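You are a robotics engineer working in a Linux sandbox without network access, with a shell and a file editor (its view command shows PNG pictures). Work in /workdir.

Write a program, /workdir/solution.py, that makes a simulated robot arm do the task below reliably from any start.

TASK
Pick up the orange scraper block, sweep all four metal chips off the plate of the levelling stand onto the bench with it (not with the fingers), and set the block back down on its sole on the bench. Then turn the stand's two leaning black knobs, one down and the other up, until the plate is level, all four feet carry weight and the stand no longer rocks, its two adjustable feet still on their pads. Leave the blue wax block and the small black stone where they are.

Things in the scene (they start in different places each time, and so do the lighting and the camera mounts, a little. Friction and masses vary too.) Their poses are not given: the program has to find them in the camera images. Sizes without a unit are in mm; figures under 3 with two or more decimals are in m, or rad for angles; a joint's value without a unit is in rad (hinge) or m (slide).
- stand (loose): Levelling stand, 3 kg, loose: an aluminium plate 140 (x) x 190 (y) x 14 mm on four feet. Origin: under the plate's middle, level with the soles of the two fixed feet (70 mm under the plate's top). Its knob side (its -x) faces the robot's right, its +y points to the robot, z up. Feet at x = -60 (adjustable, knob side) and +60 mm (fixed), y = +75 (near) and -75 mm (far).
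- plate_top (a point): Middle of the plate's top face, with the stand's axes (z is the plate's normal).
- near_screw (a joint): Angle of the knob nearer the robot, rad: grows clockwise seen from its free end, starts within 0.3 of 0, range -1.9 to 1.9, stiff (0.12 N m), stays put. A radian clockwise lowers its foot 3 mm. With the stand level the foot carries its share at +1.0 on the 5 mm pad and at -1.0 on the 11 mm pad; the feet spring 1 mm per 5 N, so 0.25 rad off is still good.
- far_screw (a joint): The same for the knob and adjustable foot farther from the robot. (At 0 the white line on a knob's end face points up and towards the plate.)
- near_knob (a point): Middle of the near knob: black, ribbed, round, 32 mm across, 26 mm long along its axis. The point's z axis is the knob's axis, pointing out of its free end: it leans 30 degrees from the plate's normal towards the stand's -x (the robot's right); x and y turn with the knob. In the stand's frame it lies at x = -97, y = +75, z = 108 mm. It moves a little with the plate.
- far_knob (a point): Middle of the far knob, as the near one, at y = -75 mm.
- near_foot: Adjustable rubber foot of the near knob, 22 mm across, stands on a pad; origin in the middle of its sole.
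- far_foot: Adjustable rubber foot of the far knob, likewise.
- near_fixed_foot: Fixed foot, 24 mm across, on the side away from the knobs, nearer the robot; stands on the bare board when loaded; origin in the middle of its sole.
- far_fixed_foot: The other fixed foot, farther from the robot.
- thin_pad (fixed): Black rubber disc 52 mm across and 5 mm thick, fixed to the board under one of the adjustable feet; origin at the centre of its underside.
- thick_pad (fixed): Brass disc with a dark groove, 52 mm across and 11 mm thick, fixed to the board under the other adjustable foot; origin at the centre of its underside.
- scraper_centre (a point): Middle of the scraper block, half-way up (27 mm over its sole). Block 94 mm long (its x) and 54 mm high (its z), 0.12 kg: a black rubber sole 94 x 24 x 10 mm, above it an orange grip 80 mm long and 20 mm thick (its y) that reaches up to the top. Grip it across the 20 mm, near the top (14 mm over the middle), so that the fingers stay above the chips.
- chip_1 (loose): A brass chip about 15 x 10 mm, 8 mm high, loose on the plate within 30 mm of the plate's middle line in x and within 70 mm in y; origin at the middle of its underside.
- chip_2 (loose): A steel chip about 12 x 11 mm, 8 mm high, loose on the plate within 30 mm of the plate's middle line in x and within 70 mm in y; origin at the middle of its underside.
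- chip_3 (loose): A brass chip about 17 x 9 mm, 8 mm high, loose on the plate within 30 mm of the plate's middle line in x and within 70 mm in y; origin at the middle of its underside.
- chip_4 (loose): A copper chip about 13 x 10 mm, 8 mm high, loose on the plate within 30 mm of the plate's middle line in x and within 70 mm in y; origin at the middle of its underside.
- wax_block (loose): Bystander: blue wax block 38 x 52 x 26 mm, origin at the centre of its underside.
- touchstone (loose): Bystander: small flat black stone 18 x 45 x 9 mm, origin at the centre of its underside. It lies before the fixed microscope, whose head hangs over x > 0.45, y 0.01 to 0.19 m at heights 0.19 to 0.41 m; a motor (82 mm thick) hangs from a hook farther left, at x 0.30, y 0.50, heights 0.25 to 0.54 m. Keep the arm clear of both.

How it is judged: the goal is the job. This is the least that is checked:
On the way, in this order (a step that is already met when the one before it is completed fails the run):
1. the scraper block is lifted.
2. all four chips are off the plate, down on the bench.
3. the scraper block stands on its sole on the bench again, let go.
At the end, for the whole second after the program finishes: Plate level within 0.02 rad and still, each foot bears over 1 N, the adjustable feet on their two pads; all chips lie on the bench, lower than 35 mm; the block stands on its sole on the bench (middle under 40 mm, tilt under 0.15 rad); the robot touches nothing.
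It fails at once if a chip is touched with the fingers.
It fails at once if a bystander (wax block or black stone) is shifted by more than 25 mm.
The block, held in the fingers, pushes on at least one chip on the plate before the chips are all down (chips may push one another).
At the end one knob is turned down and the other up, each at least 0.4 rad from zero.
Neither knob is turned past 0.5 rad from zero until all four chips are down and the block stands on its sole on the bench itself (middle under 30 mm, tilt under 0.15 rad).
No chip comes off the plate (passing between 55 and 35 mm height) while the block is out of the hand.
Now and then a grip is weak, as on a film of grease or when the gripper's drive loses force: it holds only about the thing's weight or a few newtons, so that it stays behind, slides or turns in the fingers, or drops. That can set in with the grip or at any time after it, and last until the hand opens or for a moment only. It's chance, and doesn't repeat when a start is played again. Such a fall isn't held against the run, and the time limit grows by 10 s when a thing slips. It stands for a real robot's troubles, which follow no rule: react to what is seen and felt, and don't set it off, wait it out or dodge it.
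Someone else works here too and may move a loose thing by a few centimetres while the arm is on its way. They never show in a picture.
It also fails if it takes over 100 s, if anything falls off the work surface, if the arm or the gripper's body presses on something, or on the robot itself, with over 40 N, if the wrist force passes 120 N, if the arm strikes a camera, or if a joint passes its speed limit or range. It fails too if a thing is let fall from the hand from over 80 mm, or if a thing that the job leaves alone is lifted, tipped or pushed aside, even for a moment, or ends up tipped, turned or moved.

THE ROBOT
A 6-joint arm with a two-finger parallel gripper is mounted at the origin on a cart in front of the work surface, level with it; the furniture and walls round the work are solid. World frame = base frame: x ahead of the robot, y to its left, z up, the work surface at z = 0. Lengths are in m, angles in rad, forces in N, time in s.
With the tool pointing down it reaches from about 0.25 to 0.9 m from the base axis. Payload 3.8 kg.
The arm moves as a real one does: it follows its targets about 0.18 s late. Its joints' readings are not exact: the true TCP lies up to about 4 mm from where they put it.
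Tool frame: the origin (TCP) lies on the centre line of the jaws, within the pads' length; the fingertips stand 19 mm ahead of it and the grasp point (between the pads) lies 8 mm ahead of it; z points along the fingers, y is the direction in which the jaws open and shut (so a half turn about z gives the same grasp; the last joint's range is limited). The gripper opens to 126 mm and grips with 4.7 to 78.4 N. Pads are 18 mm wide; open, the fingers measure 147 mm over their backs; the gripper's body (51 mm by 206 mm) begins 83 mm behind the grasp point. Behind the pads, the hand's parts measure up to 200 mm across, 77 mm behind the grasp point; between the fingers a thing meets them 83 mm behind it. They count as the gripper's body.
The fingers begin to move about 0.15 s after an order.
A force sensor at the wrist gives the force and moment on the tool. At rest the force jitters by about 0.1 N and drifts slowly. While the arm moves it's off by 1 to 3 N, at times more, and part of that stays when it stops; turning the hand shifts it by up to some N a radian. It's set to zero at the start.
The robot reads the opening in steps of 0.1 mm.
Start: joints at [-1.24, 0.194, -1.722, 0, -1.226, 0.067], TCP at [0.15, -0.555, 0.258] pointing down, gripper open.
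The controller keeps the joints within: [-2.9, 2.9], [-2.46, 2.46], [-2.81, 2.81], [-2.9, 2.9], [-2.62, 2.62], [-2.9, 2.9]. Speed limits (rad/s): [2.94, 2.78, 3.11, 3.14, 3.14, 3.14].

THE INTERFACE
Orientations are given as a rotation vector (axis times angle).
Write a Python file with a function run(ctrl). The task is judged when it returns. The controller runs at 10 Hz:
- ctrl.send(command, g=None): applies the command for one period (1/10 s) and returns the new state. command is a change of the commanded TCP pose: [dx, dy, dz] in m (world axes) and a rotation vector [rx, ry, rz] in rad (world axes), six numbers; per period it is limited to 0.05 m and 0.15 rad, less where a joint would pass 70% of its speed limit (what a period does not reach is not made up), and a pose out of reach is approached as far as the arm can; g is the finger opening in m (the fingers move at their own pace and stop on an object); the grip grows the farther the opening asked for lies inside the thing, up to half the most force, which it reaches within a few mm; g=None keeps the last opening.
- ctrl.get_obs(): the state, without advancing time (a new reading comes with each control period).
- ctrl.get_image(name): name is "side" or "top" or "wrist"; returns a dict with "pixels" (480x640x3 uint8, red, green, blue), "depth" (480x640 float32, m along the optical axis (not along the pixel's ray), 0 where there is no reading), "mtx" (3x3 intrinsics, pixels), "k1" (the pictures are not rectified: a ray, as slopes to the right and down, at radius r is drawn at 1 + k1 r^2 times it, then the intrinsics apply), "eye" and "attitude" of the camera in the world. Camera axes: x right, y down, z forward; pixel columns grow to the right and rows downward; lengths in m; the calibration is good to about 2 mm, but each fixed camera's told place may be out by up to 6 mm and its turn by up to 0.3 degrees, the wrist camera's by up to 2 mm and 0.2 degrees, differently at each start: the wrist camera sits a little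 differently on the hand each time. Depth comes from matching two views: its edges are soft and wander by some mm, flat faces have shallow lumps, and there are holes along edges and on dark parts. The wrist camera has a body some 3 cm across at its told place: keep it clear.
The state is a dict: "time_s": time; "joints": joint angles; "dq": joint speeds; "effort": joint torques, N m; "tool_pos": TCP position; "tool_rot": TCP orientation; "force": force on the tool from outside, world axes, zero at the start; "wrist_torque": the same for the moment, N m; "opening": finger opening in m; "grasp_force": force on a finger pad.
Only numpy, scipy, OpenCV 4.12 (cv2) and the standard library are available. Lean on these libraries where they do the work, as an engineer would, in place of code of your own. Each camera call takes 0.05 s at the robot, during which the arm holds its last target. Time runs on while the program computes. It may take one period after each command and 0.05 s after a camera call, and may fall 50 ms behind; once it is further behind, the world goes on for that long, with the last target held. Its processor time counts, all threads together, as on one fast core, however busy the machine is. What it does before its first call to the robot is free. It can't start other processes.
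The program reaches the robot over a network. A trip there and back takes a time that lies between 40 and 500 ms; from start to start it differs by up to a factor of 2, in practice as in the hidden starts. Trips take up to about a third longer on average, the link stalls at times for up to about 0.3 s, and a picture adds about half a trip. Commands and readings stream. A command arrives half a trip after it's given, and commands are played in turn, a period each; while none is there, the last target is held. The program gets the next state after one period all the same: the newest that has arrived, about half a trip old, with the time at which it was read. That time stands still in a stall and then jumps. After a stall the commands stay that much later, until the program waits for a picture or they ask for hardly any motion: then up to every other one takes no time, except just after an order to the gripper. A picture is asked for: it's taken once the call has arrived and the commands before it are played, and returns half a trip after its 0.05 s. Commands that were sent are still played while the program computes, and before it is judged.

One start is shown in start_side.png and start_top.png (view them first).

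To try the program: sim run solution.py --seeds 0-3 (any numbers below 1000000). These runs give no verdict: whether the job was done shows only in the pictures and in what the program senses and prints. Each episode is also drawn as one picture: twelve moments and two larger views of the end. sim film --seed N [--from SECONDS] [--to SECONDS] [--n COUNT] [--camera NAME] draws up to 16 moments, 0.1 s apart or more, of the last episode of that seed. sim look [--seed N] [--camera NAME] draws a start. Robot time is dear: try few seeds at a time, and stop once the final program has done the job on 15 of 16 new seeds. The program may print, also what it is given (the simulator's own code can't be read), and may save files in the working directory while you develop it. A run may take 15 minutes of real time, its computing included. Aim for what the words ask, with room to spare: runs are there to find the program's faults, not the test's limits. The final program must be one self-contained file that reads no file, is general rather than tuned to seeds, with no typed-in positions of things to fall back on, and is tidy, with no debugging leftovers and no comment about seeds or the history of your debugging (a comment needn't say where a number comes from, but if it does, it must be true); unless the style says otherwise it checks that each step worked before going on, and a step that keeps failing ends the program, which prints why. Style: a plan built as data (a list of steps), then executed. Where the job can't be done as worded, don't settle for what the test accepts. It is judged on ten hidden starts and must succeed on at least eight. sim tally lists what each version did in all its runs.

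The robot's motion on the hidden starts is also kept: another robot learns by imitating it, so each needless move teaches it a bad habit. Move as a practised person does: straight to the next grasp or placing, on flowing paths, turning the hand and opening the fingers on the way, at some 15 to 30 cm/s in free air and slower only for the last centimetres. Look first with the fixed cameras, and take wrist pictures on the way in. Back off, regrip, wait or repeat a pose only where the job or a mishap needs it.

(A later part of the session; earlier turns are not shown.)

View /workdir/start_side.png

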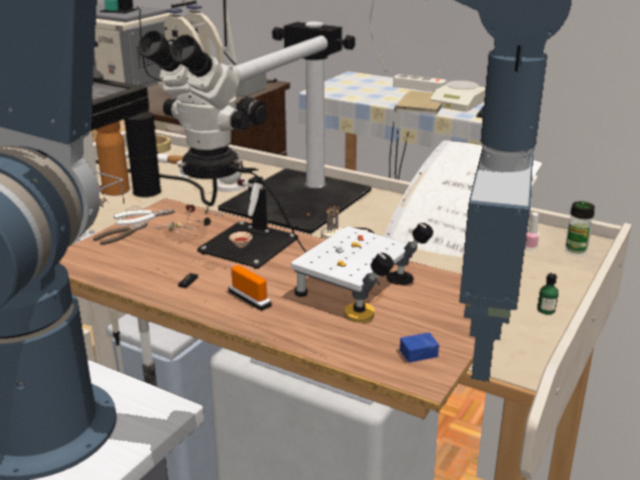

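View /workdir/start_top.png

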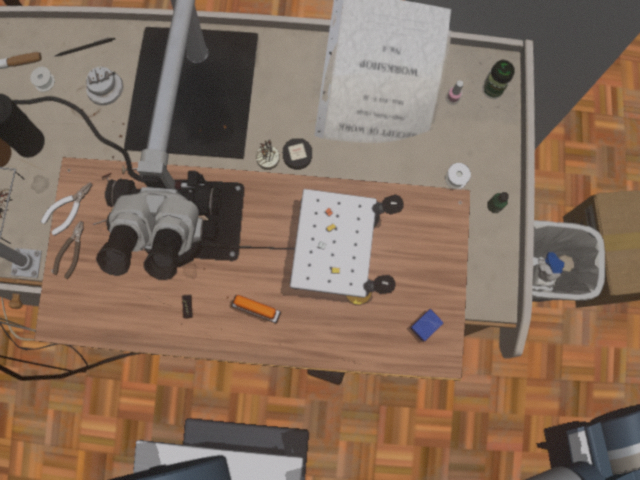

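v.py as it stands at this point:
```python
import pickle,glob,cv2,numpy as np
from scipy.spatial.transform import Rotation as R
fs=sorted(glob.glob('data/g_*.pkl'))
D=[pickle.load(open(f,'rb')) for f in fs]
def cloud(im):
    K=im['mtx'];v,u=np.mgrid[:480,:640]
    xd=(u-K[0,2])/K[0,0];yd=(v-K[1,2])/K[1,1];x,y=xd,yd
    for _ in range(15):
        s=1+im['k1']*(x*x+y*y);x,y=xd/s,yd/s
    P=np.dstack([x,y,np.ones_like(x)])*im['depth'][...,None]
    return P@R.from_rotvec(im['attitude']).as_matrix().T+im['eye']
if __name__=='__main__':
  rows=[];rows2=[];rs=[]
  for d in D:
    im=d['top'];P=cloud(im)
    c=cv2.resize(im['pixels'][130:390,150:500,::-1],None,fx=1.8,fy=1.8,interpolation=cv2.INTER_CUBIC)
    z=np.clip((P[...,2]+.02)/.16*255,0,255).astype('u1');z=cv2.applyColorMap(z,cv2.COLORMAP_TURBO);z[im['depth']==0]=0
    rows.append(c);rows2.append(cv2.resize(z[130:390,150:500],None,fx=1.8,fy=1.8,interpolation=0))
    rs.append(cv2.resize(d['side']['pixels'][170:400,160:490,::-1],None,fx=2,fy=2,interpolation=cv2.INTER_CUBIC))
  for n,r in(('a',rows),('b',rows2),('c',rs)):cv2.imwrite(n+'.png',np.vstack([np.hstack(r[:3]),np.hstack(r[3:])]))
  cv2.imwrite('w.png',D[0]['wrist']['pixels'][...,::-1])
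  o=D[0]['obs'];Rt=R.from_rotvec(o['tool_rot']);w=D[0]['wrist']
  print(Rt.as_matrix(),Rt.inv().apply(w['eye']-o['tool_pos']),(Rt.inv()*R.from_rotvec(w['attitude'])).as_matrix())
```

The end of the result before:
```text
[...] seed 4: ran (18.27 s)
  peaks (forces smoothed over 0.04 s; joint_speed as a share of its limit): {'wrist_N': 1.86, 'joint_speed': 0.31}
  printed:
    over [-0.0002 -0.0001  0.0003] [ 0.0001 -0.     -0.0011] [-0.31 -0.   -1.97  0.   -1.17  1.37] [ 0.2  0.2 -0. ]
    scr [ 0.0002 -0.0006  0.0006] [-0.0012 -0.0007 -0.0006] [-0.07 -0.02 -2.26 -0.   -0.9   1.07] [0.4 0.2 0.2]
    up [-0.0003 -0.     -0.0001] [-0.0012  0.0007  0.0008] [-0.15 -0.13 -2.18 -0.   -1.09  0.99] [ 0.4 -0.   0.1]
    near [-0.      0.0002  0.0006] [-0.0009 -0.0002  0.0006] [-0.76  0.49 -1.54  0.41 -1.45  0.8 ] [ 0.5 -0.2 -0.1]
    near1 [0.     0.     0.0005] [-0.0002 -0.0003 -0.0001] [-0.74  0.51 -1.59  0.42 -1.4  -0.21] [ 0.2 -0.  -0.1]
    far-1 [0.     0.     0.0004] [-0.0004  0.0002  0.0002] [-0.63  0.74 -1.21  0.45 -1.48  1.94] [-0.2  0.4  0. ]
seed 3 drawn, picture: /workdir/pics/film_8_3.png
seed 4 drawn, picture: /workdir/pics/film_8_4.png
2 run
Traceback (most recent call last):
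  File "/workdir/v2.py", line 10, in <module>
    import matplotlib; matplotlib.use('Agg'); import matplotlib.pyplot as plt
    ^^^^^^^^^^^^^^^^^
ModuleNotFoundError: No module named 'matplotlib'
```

```bash
cd /workdir; cat > v3.py <<'E'
from v import *
E=[pickle.load(open(f,'rb')) for f in sorted(glob.glob('data/e_*.pkl'))]
for k,(L,S) in enumerate(E):
    ims=[];zs=[]
    for tag,n,im,o in L:
        if tag in('over','over_mov','scr','near','near1','far-1','near1_mov') :
            c=im['pixels'][...,::-1].copy();cv2.putText(c,tag,(5,20),0,.7,(0,255,0),2);ims.append(c)
            P=cloud(im);z=np.clip((P[...,2]+.02)/.16*255,0,255).astype('u1');z=cv2.applyColorMap(z,cv2.COLORMAP_TURBO);z[im['depth']==0]=0;zs.append(z)
    for n,r in(('e',ims),('z',zs)):cv2.imwrite(f'{n}{k}.png',np.vstack([np.hstack(r[i:i+3]) for i in(0,3,6)]))
o=np.zeros((700,1800,3),'u1')
for n in('top','side'):
    P=cloud(D[0][n])[D[0][n]['depth']>0];m=(P[:,0]>.25)&(P[:,0]<.8)&(P[:,1]>-.6)&(P[:,1]<.29)&(P[:,2]>-.03)&(P[:,2]<.5);P=P[m];P=P[np.argsort(P[:,2])]
    col=lambda v:cv2.applyColorMap(np.clip(v*255,0,255).astype('u1')[:,None],cv2.COLORMAP_TURBO)[:,0]
    for p,c in zip(P,col(P[:,2]/.4)):cv2.circle(o,(int(300-p[1]*1000),int(850-p[0]*1000)),1,c.tolist(),-1)
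    P=P[P[:,0]<.6];P=P[np.argsort(-P[:,0])]
    for p,c in zip(P,col((P[:,0]-.3)/.3)):cv2.circle(o,(int(1200-p[1]*1000),int(650-p[2]*1000)),1,c.tolist(),-1)
for i in range(0,1800,100):o[:,i]=128
for i in range(50,700,100):o[i]=128
cv2.imwrite('a.png',o)
E
python v3.py
```

View /workdir/e0.png

View /workdir/z0.png

View /workdir/e1.png

View /workdir/a.png

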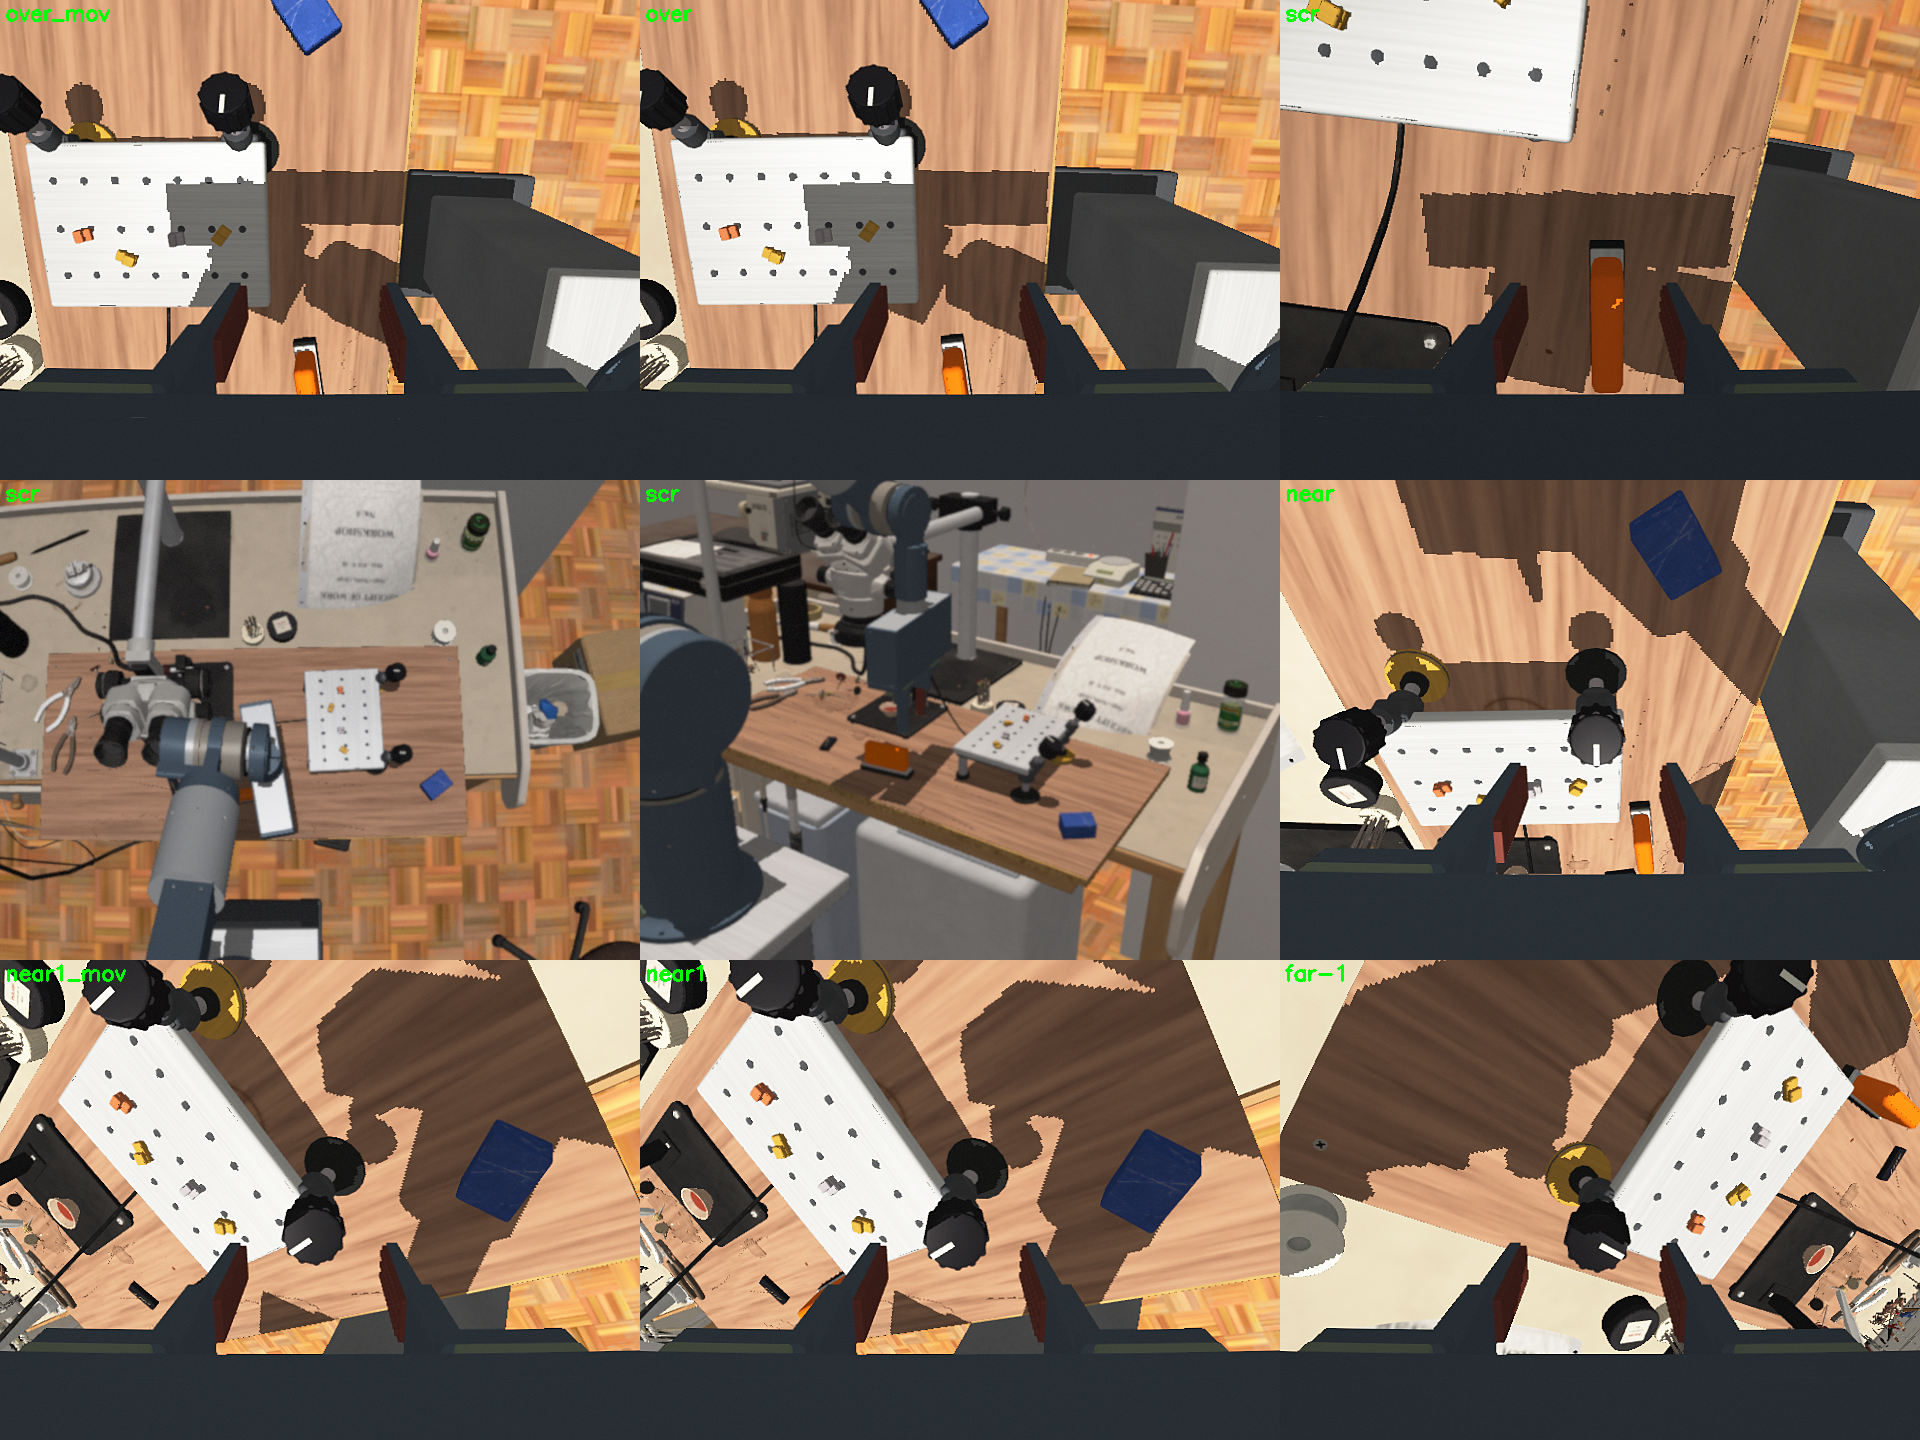

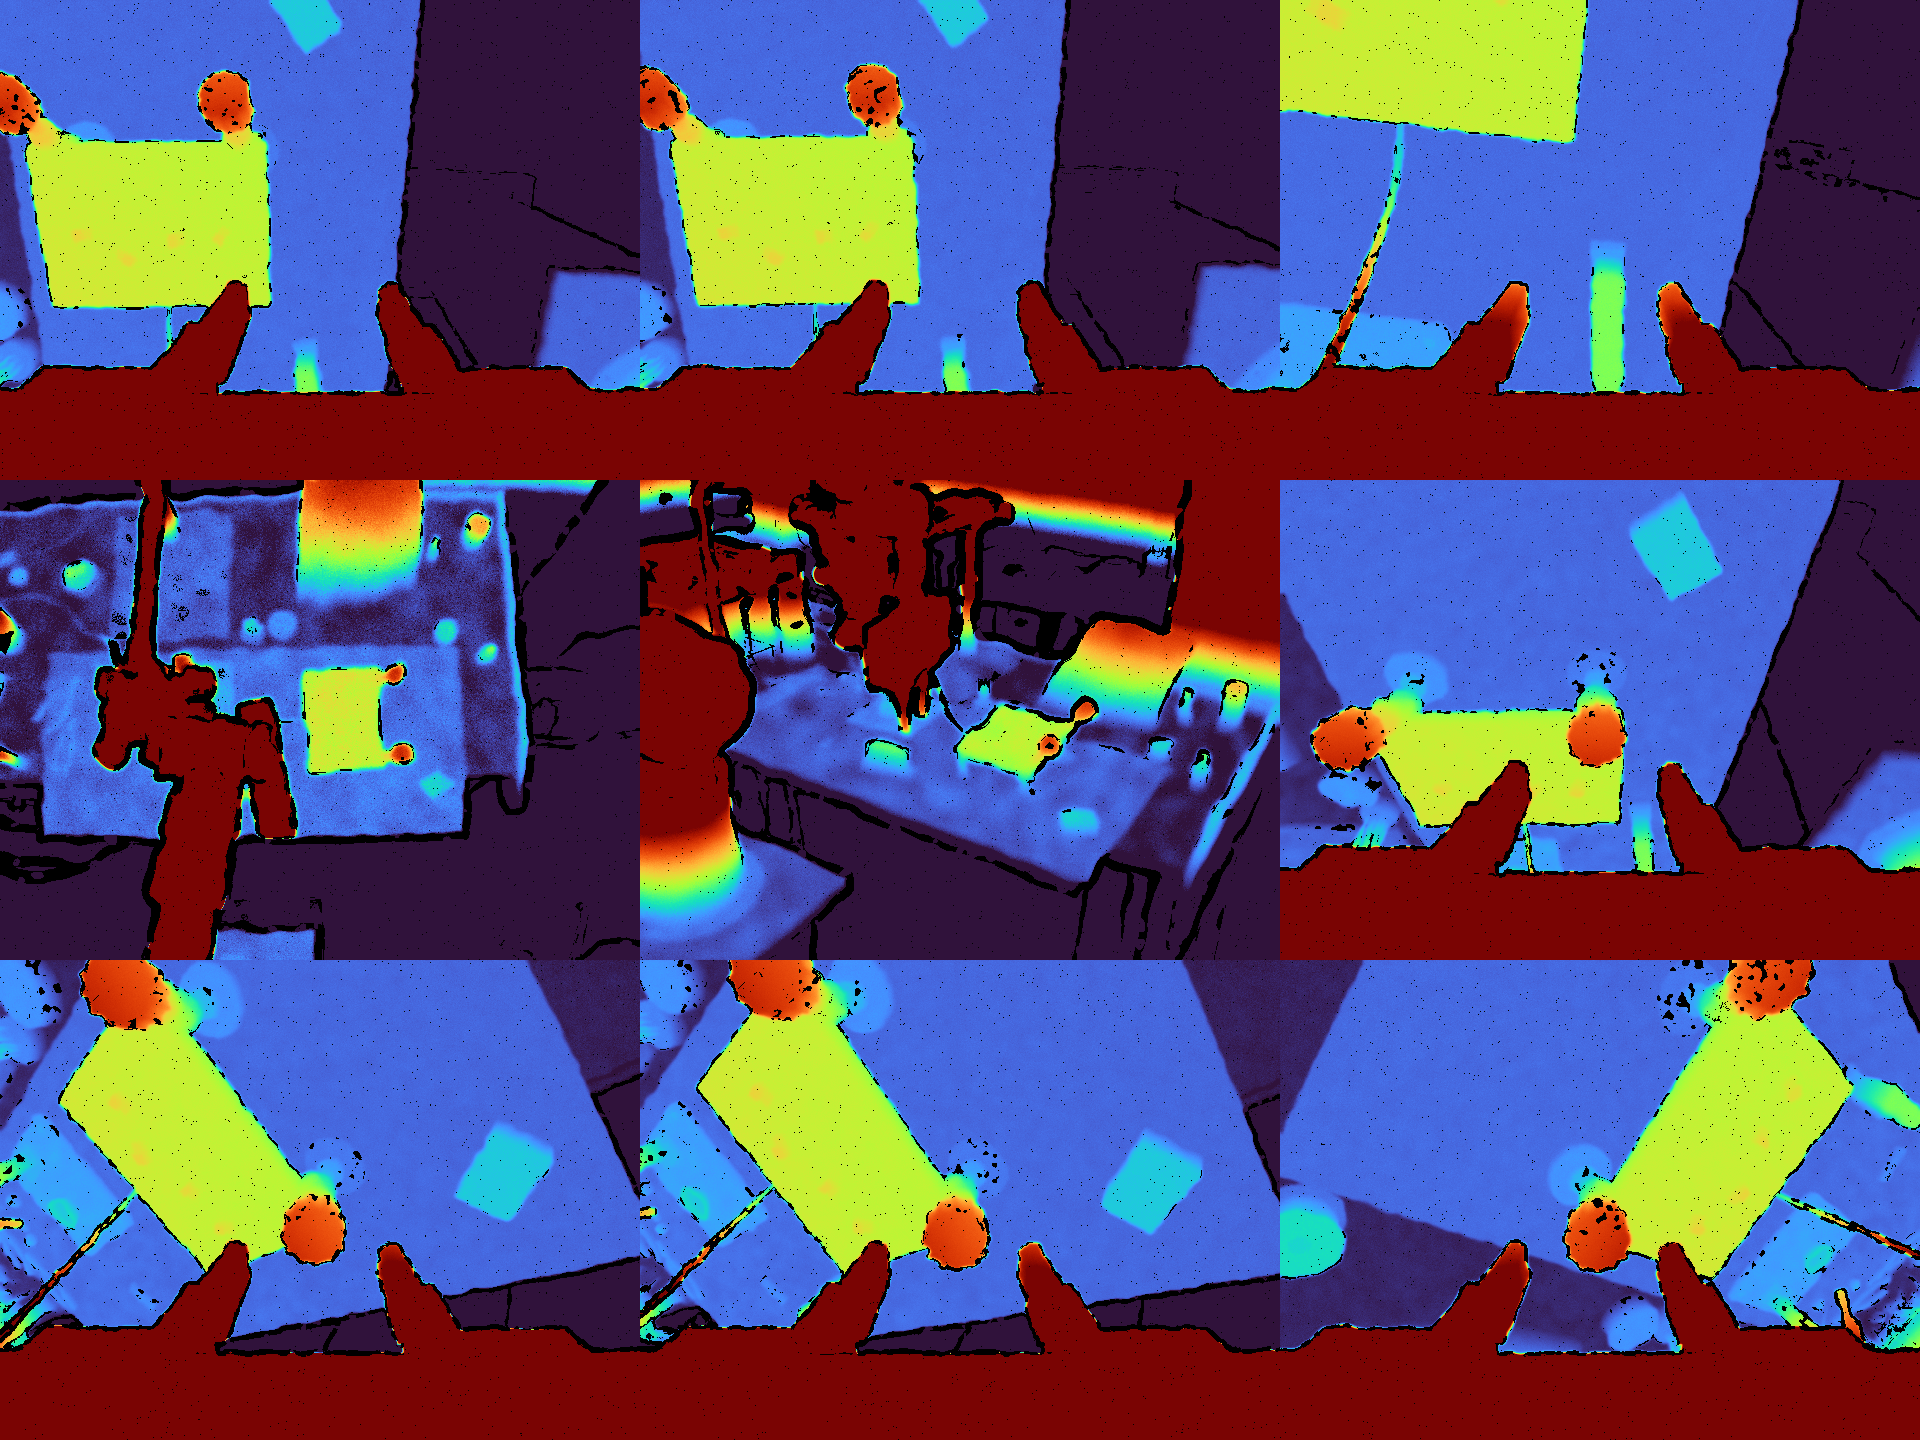

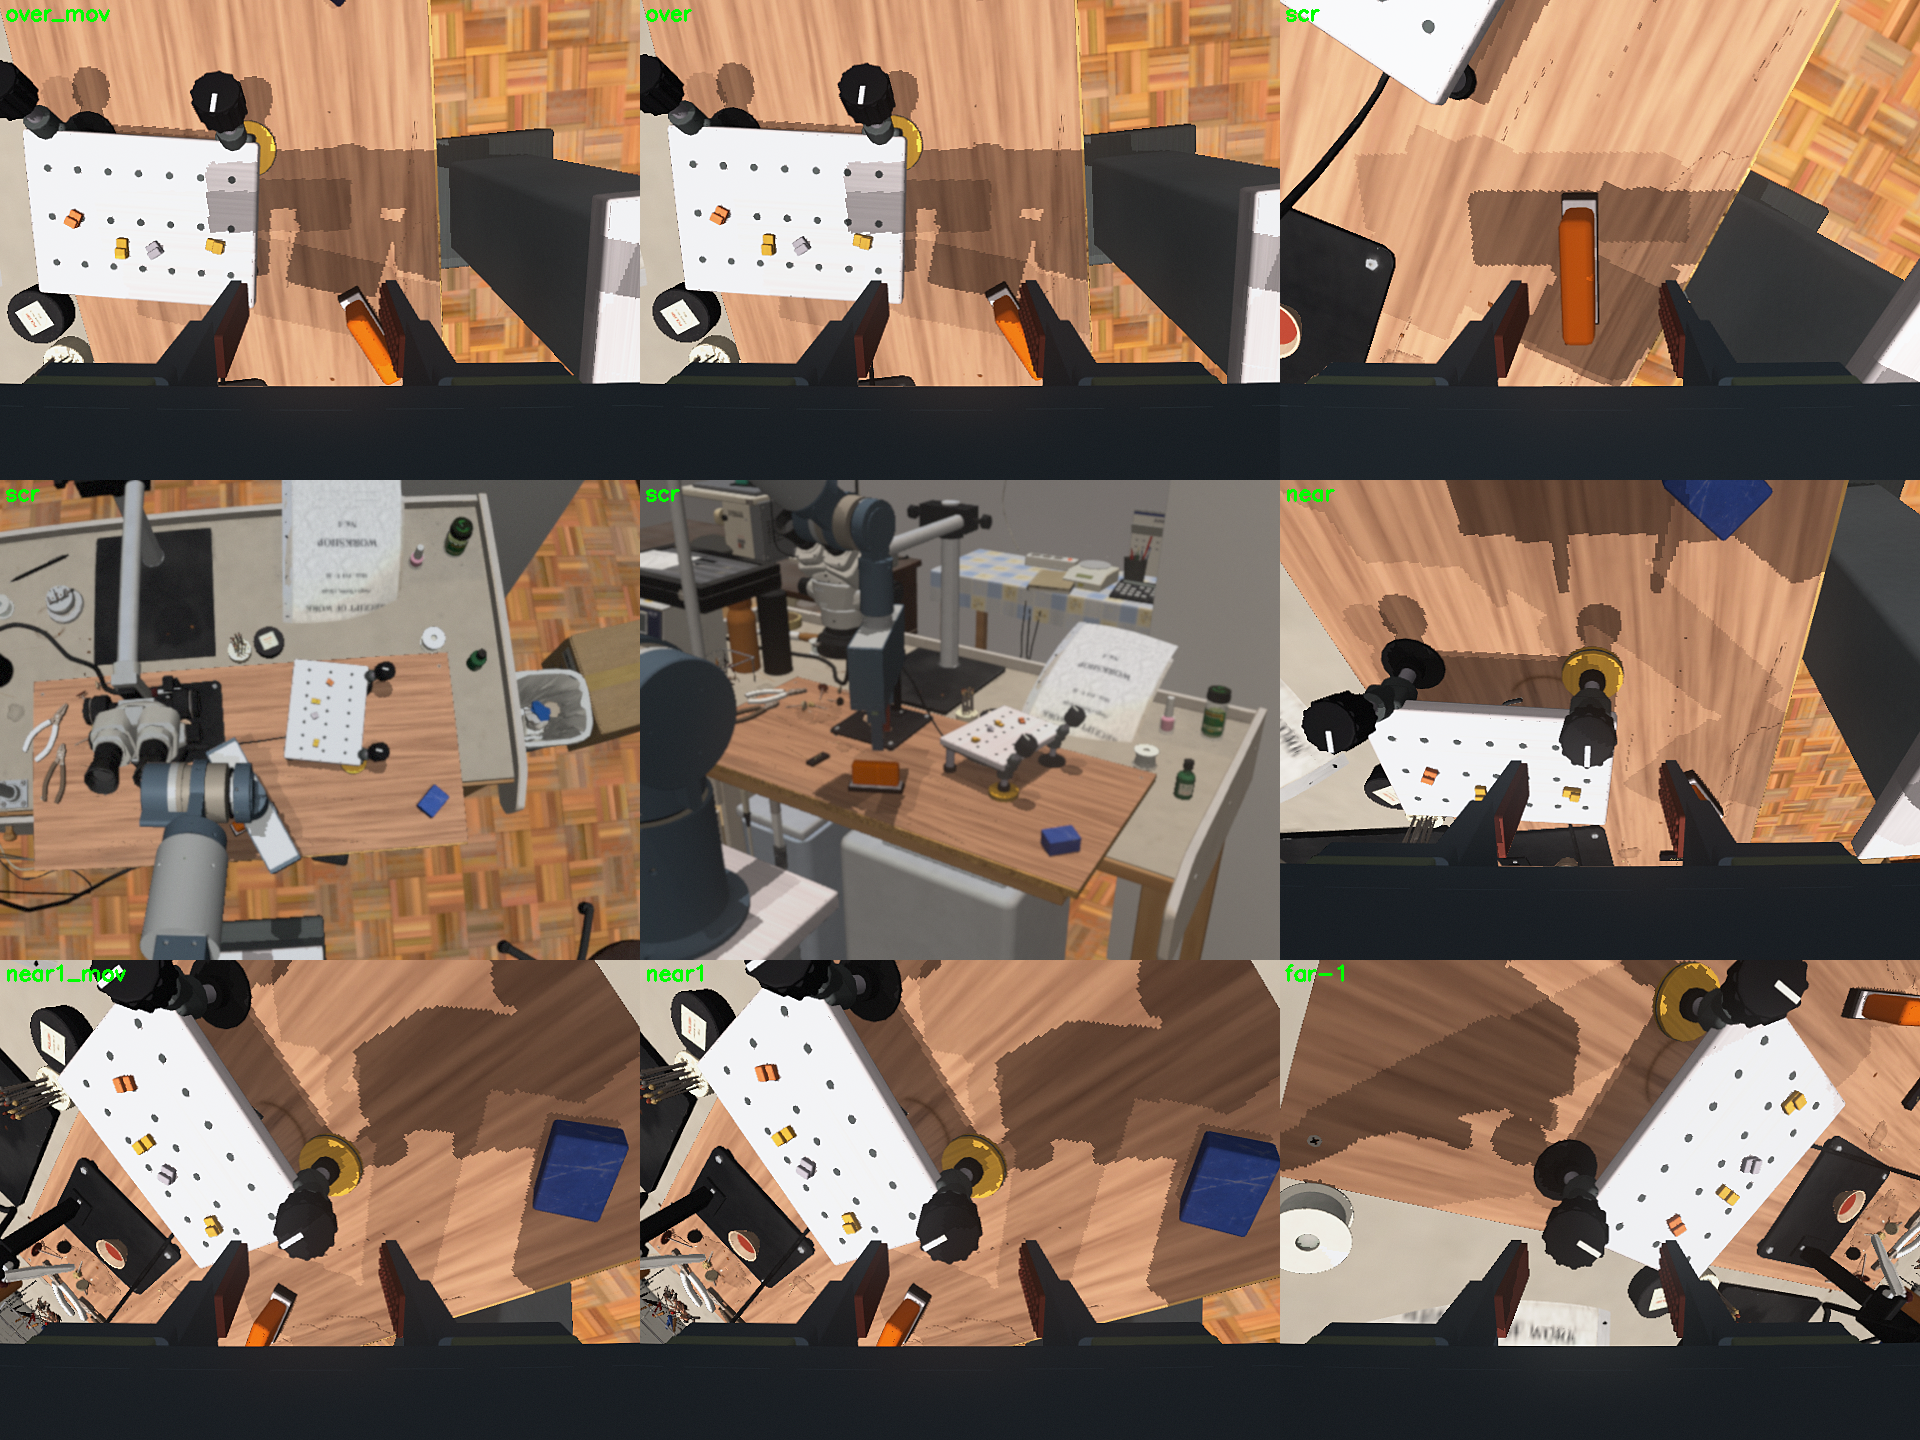

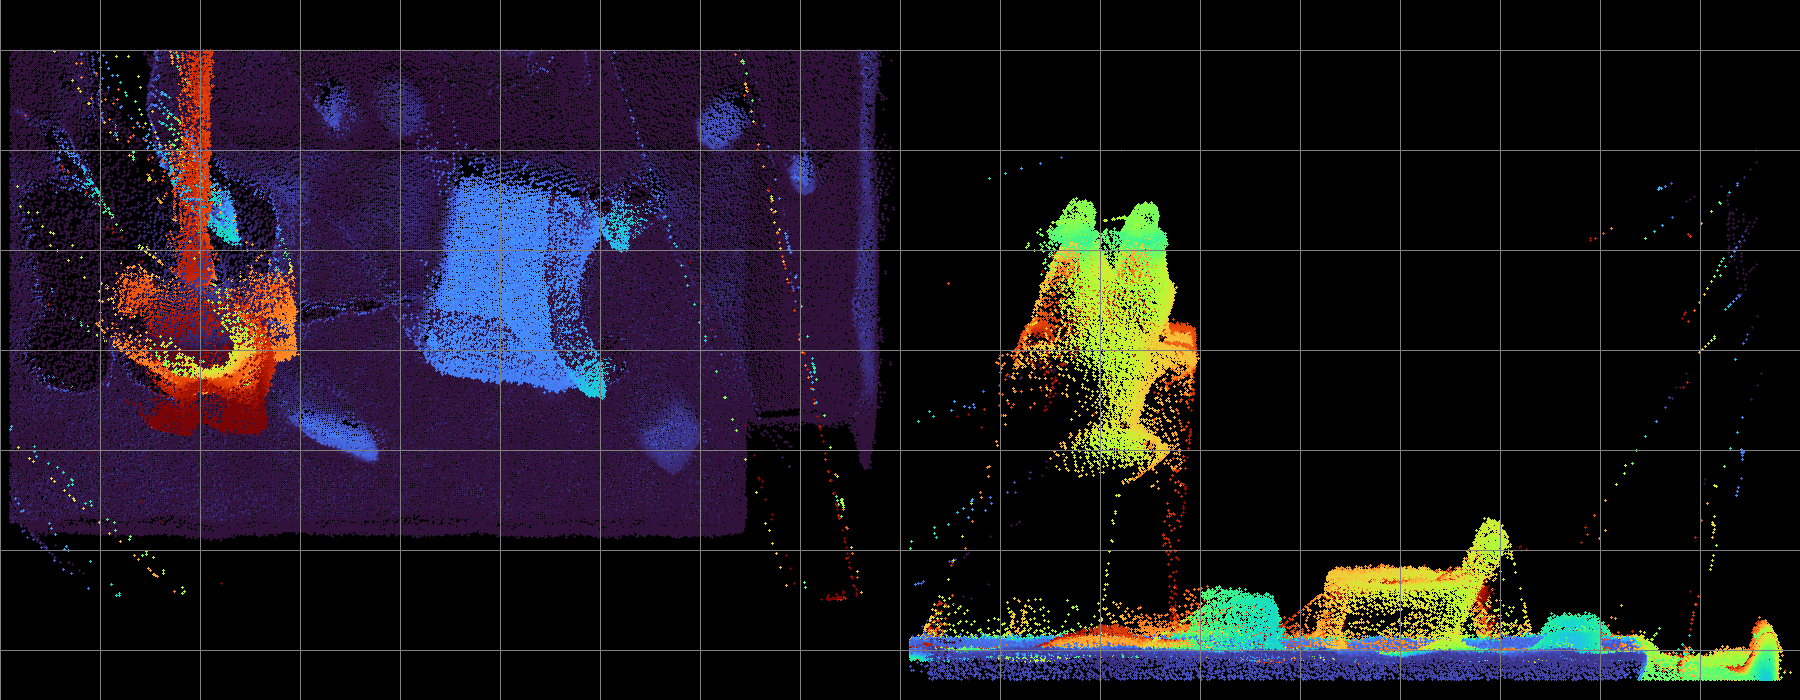

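```bash
cd /workdir; cat > v4.py <<'E'
from v import *
np.set_printoptions(precision=4,suppress=True,linewidth=200)
E=[pickle.load(open(f,'rb')) for f in sorted(glob.glob('data/e_*.pkl'))]
out=[]
for L,S in E:
    for tag,n,im,o in L:
        if n!='wrist':continue
        Rt=R.from_rotvec(o['tool_rot']);P=cloud(im);hsv=cv2.cvtColor(im['pixels'],cv2.COLOR_RGB2HSV)
        def pl(m):
            q=P[m&(im['depth']>0)]
            for i in range(4):
                A=np.c_[q[:,:2]-[.5,-.2],np.ones(len(q))];c=np.linalg.lstsq(A,q[:,2],rcond=None)[0];r=q[:,2]-A@c;q=q[abs(r)<2.5*r.std()]
            return c,round(r.std(),5)
        print(tag,round(o['time_s'],2),Rt.inv().apply(im['eye']-o['tool_pos']),(Rt.inv()*R.from_rotvec(im['attitude'])).as_rotvec(),'bench',*pl(abs(P[...,2])<.006),'plate',*pl((abs(P[...,2]-.07)<.008)&(hsv[...,1]<40)))
        if tag=='scr':
            print(np.c_[np.arange(190,400,8),P[190:400:8,312 if len(out) else 326]*1000,hsv[190:400:8,305 if len(out) else 326]].round(1))
            out.append(cv2.resize(im['pixels'][180:400,230:410,::-1],None,fx=3,fy=3,interpolation=0))
        if tag=='near':out.append(cv2.resize(im['pixels'][160:292,260:368,::-1],None,fx=5,fy=5,interpolation=0))
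cv2.imwrite('a.png',np.hstack(out))
E
python v4.py
```

View /workdir/a.png

```text
over_mov 2.69 [ 0.0851  0.0093 -0.162 ] [-0.2141 -0.2178  1.5573] bench [0.0037 0.0042 0.0003] 0.00085 plate [0.022  0.0201 0.0687] 0.00074
over 3.47 [ 0.0818  0.0065 -0.1602] [-0.2169 -0.2173  1.5612] bench [0.0036 0.0041 0.0002] 0.00084 plate [0.0219 0.0199 0.0687] 0.00074
scr_mov 4.63 [ 0.0894  0.0084 -0.1673] [-0.2154 -0.2189  1.5681] bench [ 0.0012  0.0049 -0.0002] 0.0007 plate [0.0218 0.0177 0.0683] 0.00069
scr 5.4 [ 0.0815  0.0062 -0.1602] [-0.2169 -0.2172  1.5605] bench [ 0.0008  0.0052 -0.0003] 0.00069 plate [0.0219 0.0174 0.0683] 0.00069
[[ 190.   414.9 -114.9   -1.5   12.   117.   183. ]
 [ 198.   414.1 -110.1    1.3   13.   122.    73. ]
 [ 206.   413.2 -104.4   -0.5   11.   116.    75. ]
 [ 214.   412.4  -99.3    1.2   10.   119.    73. ]
 [ 222.   411.5  -93.7    0.7   12.   115.    69. ]
 [ 230.   410.6  -87.9   -0.3   11.   120.    72. ]
 [ 238.   409.8  -82.6    0.9   11.   114.    76. ]
 [ 246.   409.3  -79.8   10.3   60.    21.    12. ]
 [ 254.   408.6  -75.4   13.7   15.     5.    96. ]
 [ 262.   408.5  -74.6   27.4   11.   238.   118. ]
 [ 270.   408.6  -74.7   42.2   11.   236.   118. ]
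 [ 278.   408.4  -73.7   52.5   11.   237.   129. ]
 [ 286.   407.7  -68.8   52.5   11.   240.   133. ]
 [ 294.   406.9  -63.7   52.2   10.   234.   136. ]
 [ 302.   406.2  -59.4   53.8   10.   234.   134. ]
 [ 310.   405.3  -53.8   52.5   11.   234.   135. ]
 [ 318.   404.5  -49.    53.1   10.   236.   132. ]
 [ 326.   403.7  -44.    53.4   10.   236.   131. ]
 [ 334.   402.8  -38.1   52.2   11.   237.   131. ]
 [ 342.   402.1  -33.4   53.3   11.   241.   130. ]
 [ 350.   401.2  -27.8   53.    11.   236.   133. ]
 [ 358.   400.3  -22.3   52.9   11.   241.   129. ]
 [ 366.   399.5  -17.2   53.5   11.   243.   130. ]
 [ 374.   398.6  -11.4   53.2   11.   239.   130. ]
 [ 382.   397.8   -6.3   54.    11.   234.   132. ]
 [ 390.   397.1   -2.    56.    11.   237.   131. ]
 [ 398.   414.  -107.5  206.6  105.    62.    41. ]]
up_mov 6.39 [ 0.0759  0.0059 -0.1451] [-0.2215 -0.2147  1.5596] bench [ 0.0025  0.0042 -0.0002] 0.00076 plate [0.0217 0.0179 0.0682] 0.00072
up 7.15 [ 0.0815  0.0063 -0.1601] [-0.2172 -0.2171  1.5604] bench [ 0.0027  0.004  -0.0002] 0.00081 plate [0.0213 0.0188 0.0682] 0.00073
near_mov 8.63 [ 0.0704  0.0068 -0.1586] [-0.2049 -0.2016  1.5577] bench [0.0029 0.0037 0.0003] 0.00079 plate [0.0226 0.0199 0.0688] 0.00066
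near 9.4 [ 0.0814  0.0063 -0.1603] [-0.2168 -0.2171  1.5604] bench [0.0027 0.0036 0.0003] 0.00078 plate [0.0217 0.0195 0.0688] 0.00067
near1_mov 11.17 [ 0.0812  0.0082 -0.1611] [-0.2154 -0.2215  1.5844] bench [0.0002 0.0041 0.    ] 0.00076 plate [0.0192 0.0203 0.0685] 0.00061
near1 11.93 [ 0.0815  0.0062 -0.1602] [-0.217  -0.2172  1.5604] bench [-0.0001  0.0039 -0.    ] 0.00075 plate [0.019  0.0203 0.0684] 0.0006
far-1_mov 15.4 [ 0.0826  0.0057 -0.1592] [-0.2178 -0.2159  1.5487] bench [ 0.0031  0.0021 -0.    ] 0.00077 plate [0.0231 0.0163 0.0682] 0.0006
far-1 16.17 [ 0.0815  0.0062 -0.1602] [-0.217  -0.2172  1.5605] bench [ 0.003  0.002 -0.   ] 0.00077 plate [0.0226 0.0171 0.0683] 0.00062
over_mov 2.95 [ 0.0853  0.0099 -0.1607] [-0.217  -0.2168  1.5562] bench [ 0.0032  0.0041 -0.0017] 0.00084 plate [-0.0174  0.0239  0.0686] 0.00074
over 3.75 [ 0.0819  0.0064 -0.1602] [-0.2169 -0.2173  1.5612] bench [ 0.003   0.0042 -0.0017] 0.00084 plate [-0.0172  0.0236  0.0685] 0.00074
scr_mov 5.03 [ 0.0905  0.0093 -0.1678] [-0.2158 -0.222   1.6005] bench [ 0.0002  0.0048 -0.0022] 0.00073 plate [-0.0169  0.0211  0.0681] 0.00071
scr 5.83 [ 0.0818  0.0065 -0.1603] [-0.2168 -0.2173  1.5613] bench [-0.0006  0.0049 -0.0023] 0.00071 plate [-0.0153  0.0175  0.0682] 0.00072
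[[ 190.   405.7  -96.8   -1.9   12.   113.   226. ]
 [ 198.   417.9 -144.2  280.8    7.   104.    32. ]
 [ 206.   402.   -89.5   11.5  174.    14.   182. ]
 [ 214.   400.4  -86.8   20.8   10.   216.   112. ]
 [ 222.   399.9  -87.    41.6   11.   226.   158. ]
 [ 230.   398.3  -83.8   46.1   11.   234.   178. ]
 [ 238.   396.4  -79.7   47.    11.   234.   179. ]
 [ 246.   394.3  -74.9   45.4   11.   232.   179. ]
 [ 254.   392.   -69.8   43.4   11.   228.   182. ]
 [ 262.   390.5  -66.8   48.1   11.   228.   181. ]
 [ 270.   388.2  -61.6   45.8   11.   232.   180. ]
 [ 278.   386.2  -57.    45.8   11.   229.   179. ]
 [ 286.   384.5  -53.5   48.9   11.   236.   179. ]
 [ 294.   382.6  -49.4   50.    11.   228.   180. ]
 [ 302.   380.1  -43.6   47.5   11.   232.   179. ]
 [ 310.   378.1  -39.3   48.4   11.   231.   181. ]
 [ 318.   375.9  -34.5   48.4   11.   234.   182. ]
 [ 326.   373.6  -29.4   47.9   11.   231.   181. ]
 [ 334.   370.8  -22.9   44.9   11.   231.   179. ]
 [ 342.   362.9   -3.3   17.8   11.   230.   170. ]
 [ 350.   356.3   12.6   -0.4   12.   122.   127. ]
 [ 358.   353.    20.    -2.6   11.   115.   137. ]
 [ 366.   350.8   24.6    0.3   11.   121.   110. ]
 [ 374.   347.5   32.1   -1.6   12.   117.   159. ]
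 [ 382.   344.8   38.    -0.7   14.   103.   233. ]
 [ 390.   396.9  -92.   203.   135.    24.    43. ]
 [ 398.   397.1  -92.7  206.6  105.    12.    44. ]]
up_mov 6.92 [ 0.0762  0.0044 -0.145 ] [-0.2221 -0.2159  1.5593] bench [ 0.0011  0.0047 -0.0022] 0.00078 plate [-0.0177  0.0217  0.068 ] 0.00073
up 7.72 [ 0.0815  0.0062 -0.1601] [-0.2172 -0.2171  1.5604] bench [ 0.0012  0.0047 -0.0021] 0.00081 plate [-0.0179  0.0238  0.068 ] 0.00075
near_mov 9.21 [ 0.0713  0.0076 -0.159 ] [-0.2084 -0.1966  1.5437] bench [ 0.0027  0.0035 -0.0015] 0.00077 plate [-0.0177  0.0215  0.0689] 0.00066
near 10.01 [ 0.0815  0.0063 -0.1603] [-0.2169 -0.2172  1.5604] bench [ 0.0028  0.0036 -0.0015] 0.00077 plate [-0.0177  0.0244  0.0689] 0.00064
near1_mov 11.82 [ 0.0812  0.0085 -0.1612] [-0.2154 -0.2219  1.5864] bench [-0.0002  0.0036 -0.0017] 0.00079 plate [-0.0188  0.023   0.0685] 0.00062
near1 12.61 [ 0.0815  0.0062 -0.1602] [-0.217  -0.2172  1.5604] bench [ 0.0001  0.0034 -0.0018] 0.00077 plate [-0.0183  0.0229  0.0684] 0.0006
far-1_mov 16.13 [ 0.0828  0.0056 -0.1591] [-0.2178 -0.2158  1.5473] bench [ 0.0035  0.0018 -0.0018] 0.00079 plate [-0.0143  0.0225  0.0684] 0.00061
far-1 16.93 [ 0.0815  0.0062 -0.1602] [-0.217  -0.2172  1.5605] bench [ 0.003   0.0015 -0.0018] 0.00081 plate [-0.0144  0.0221  0.0684] 0.00062
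```

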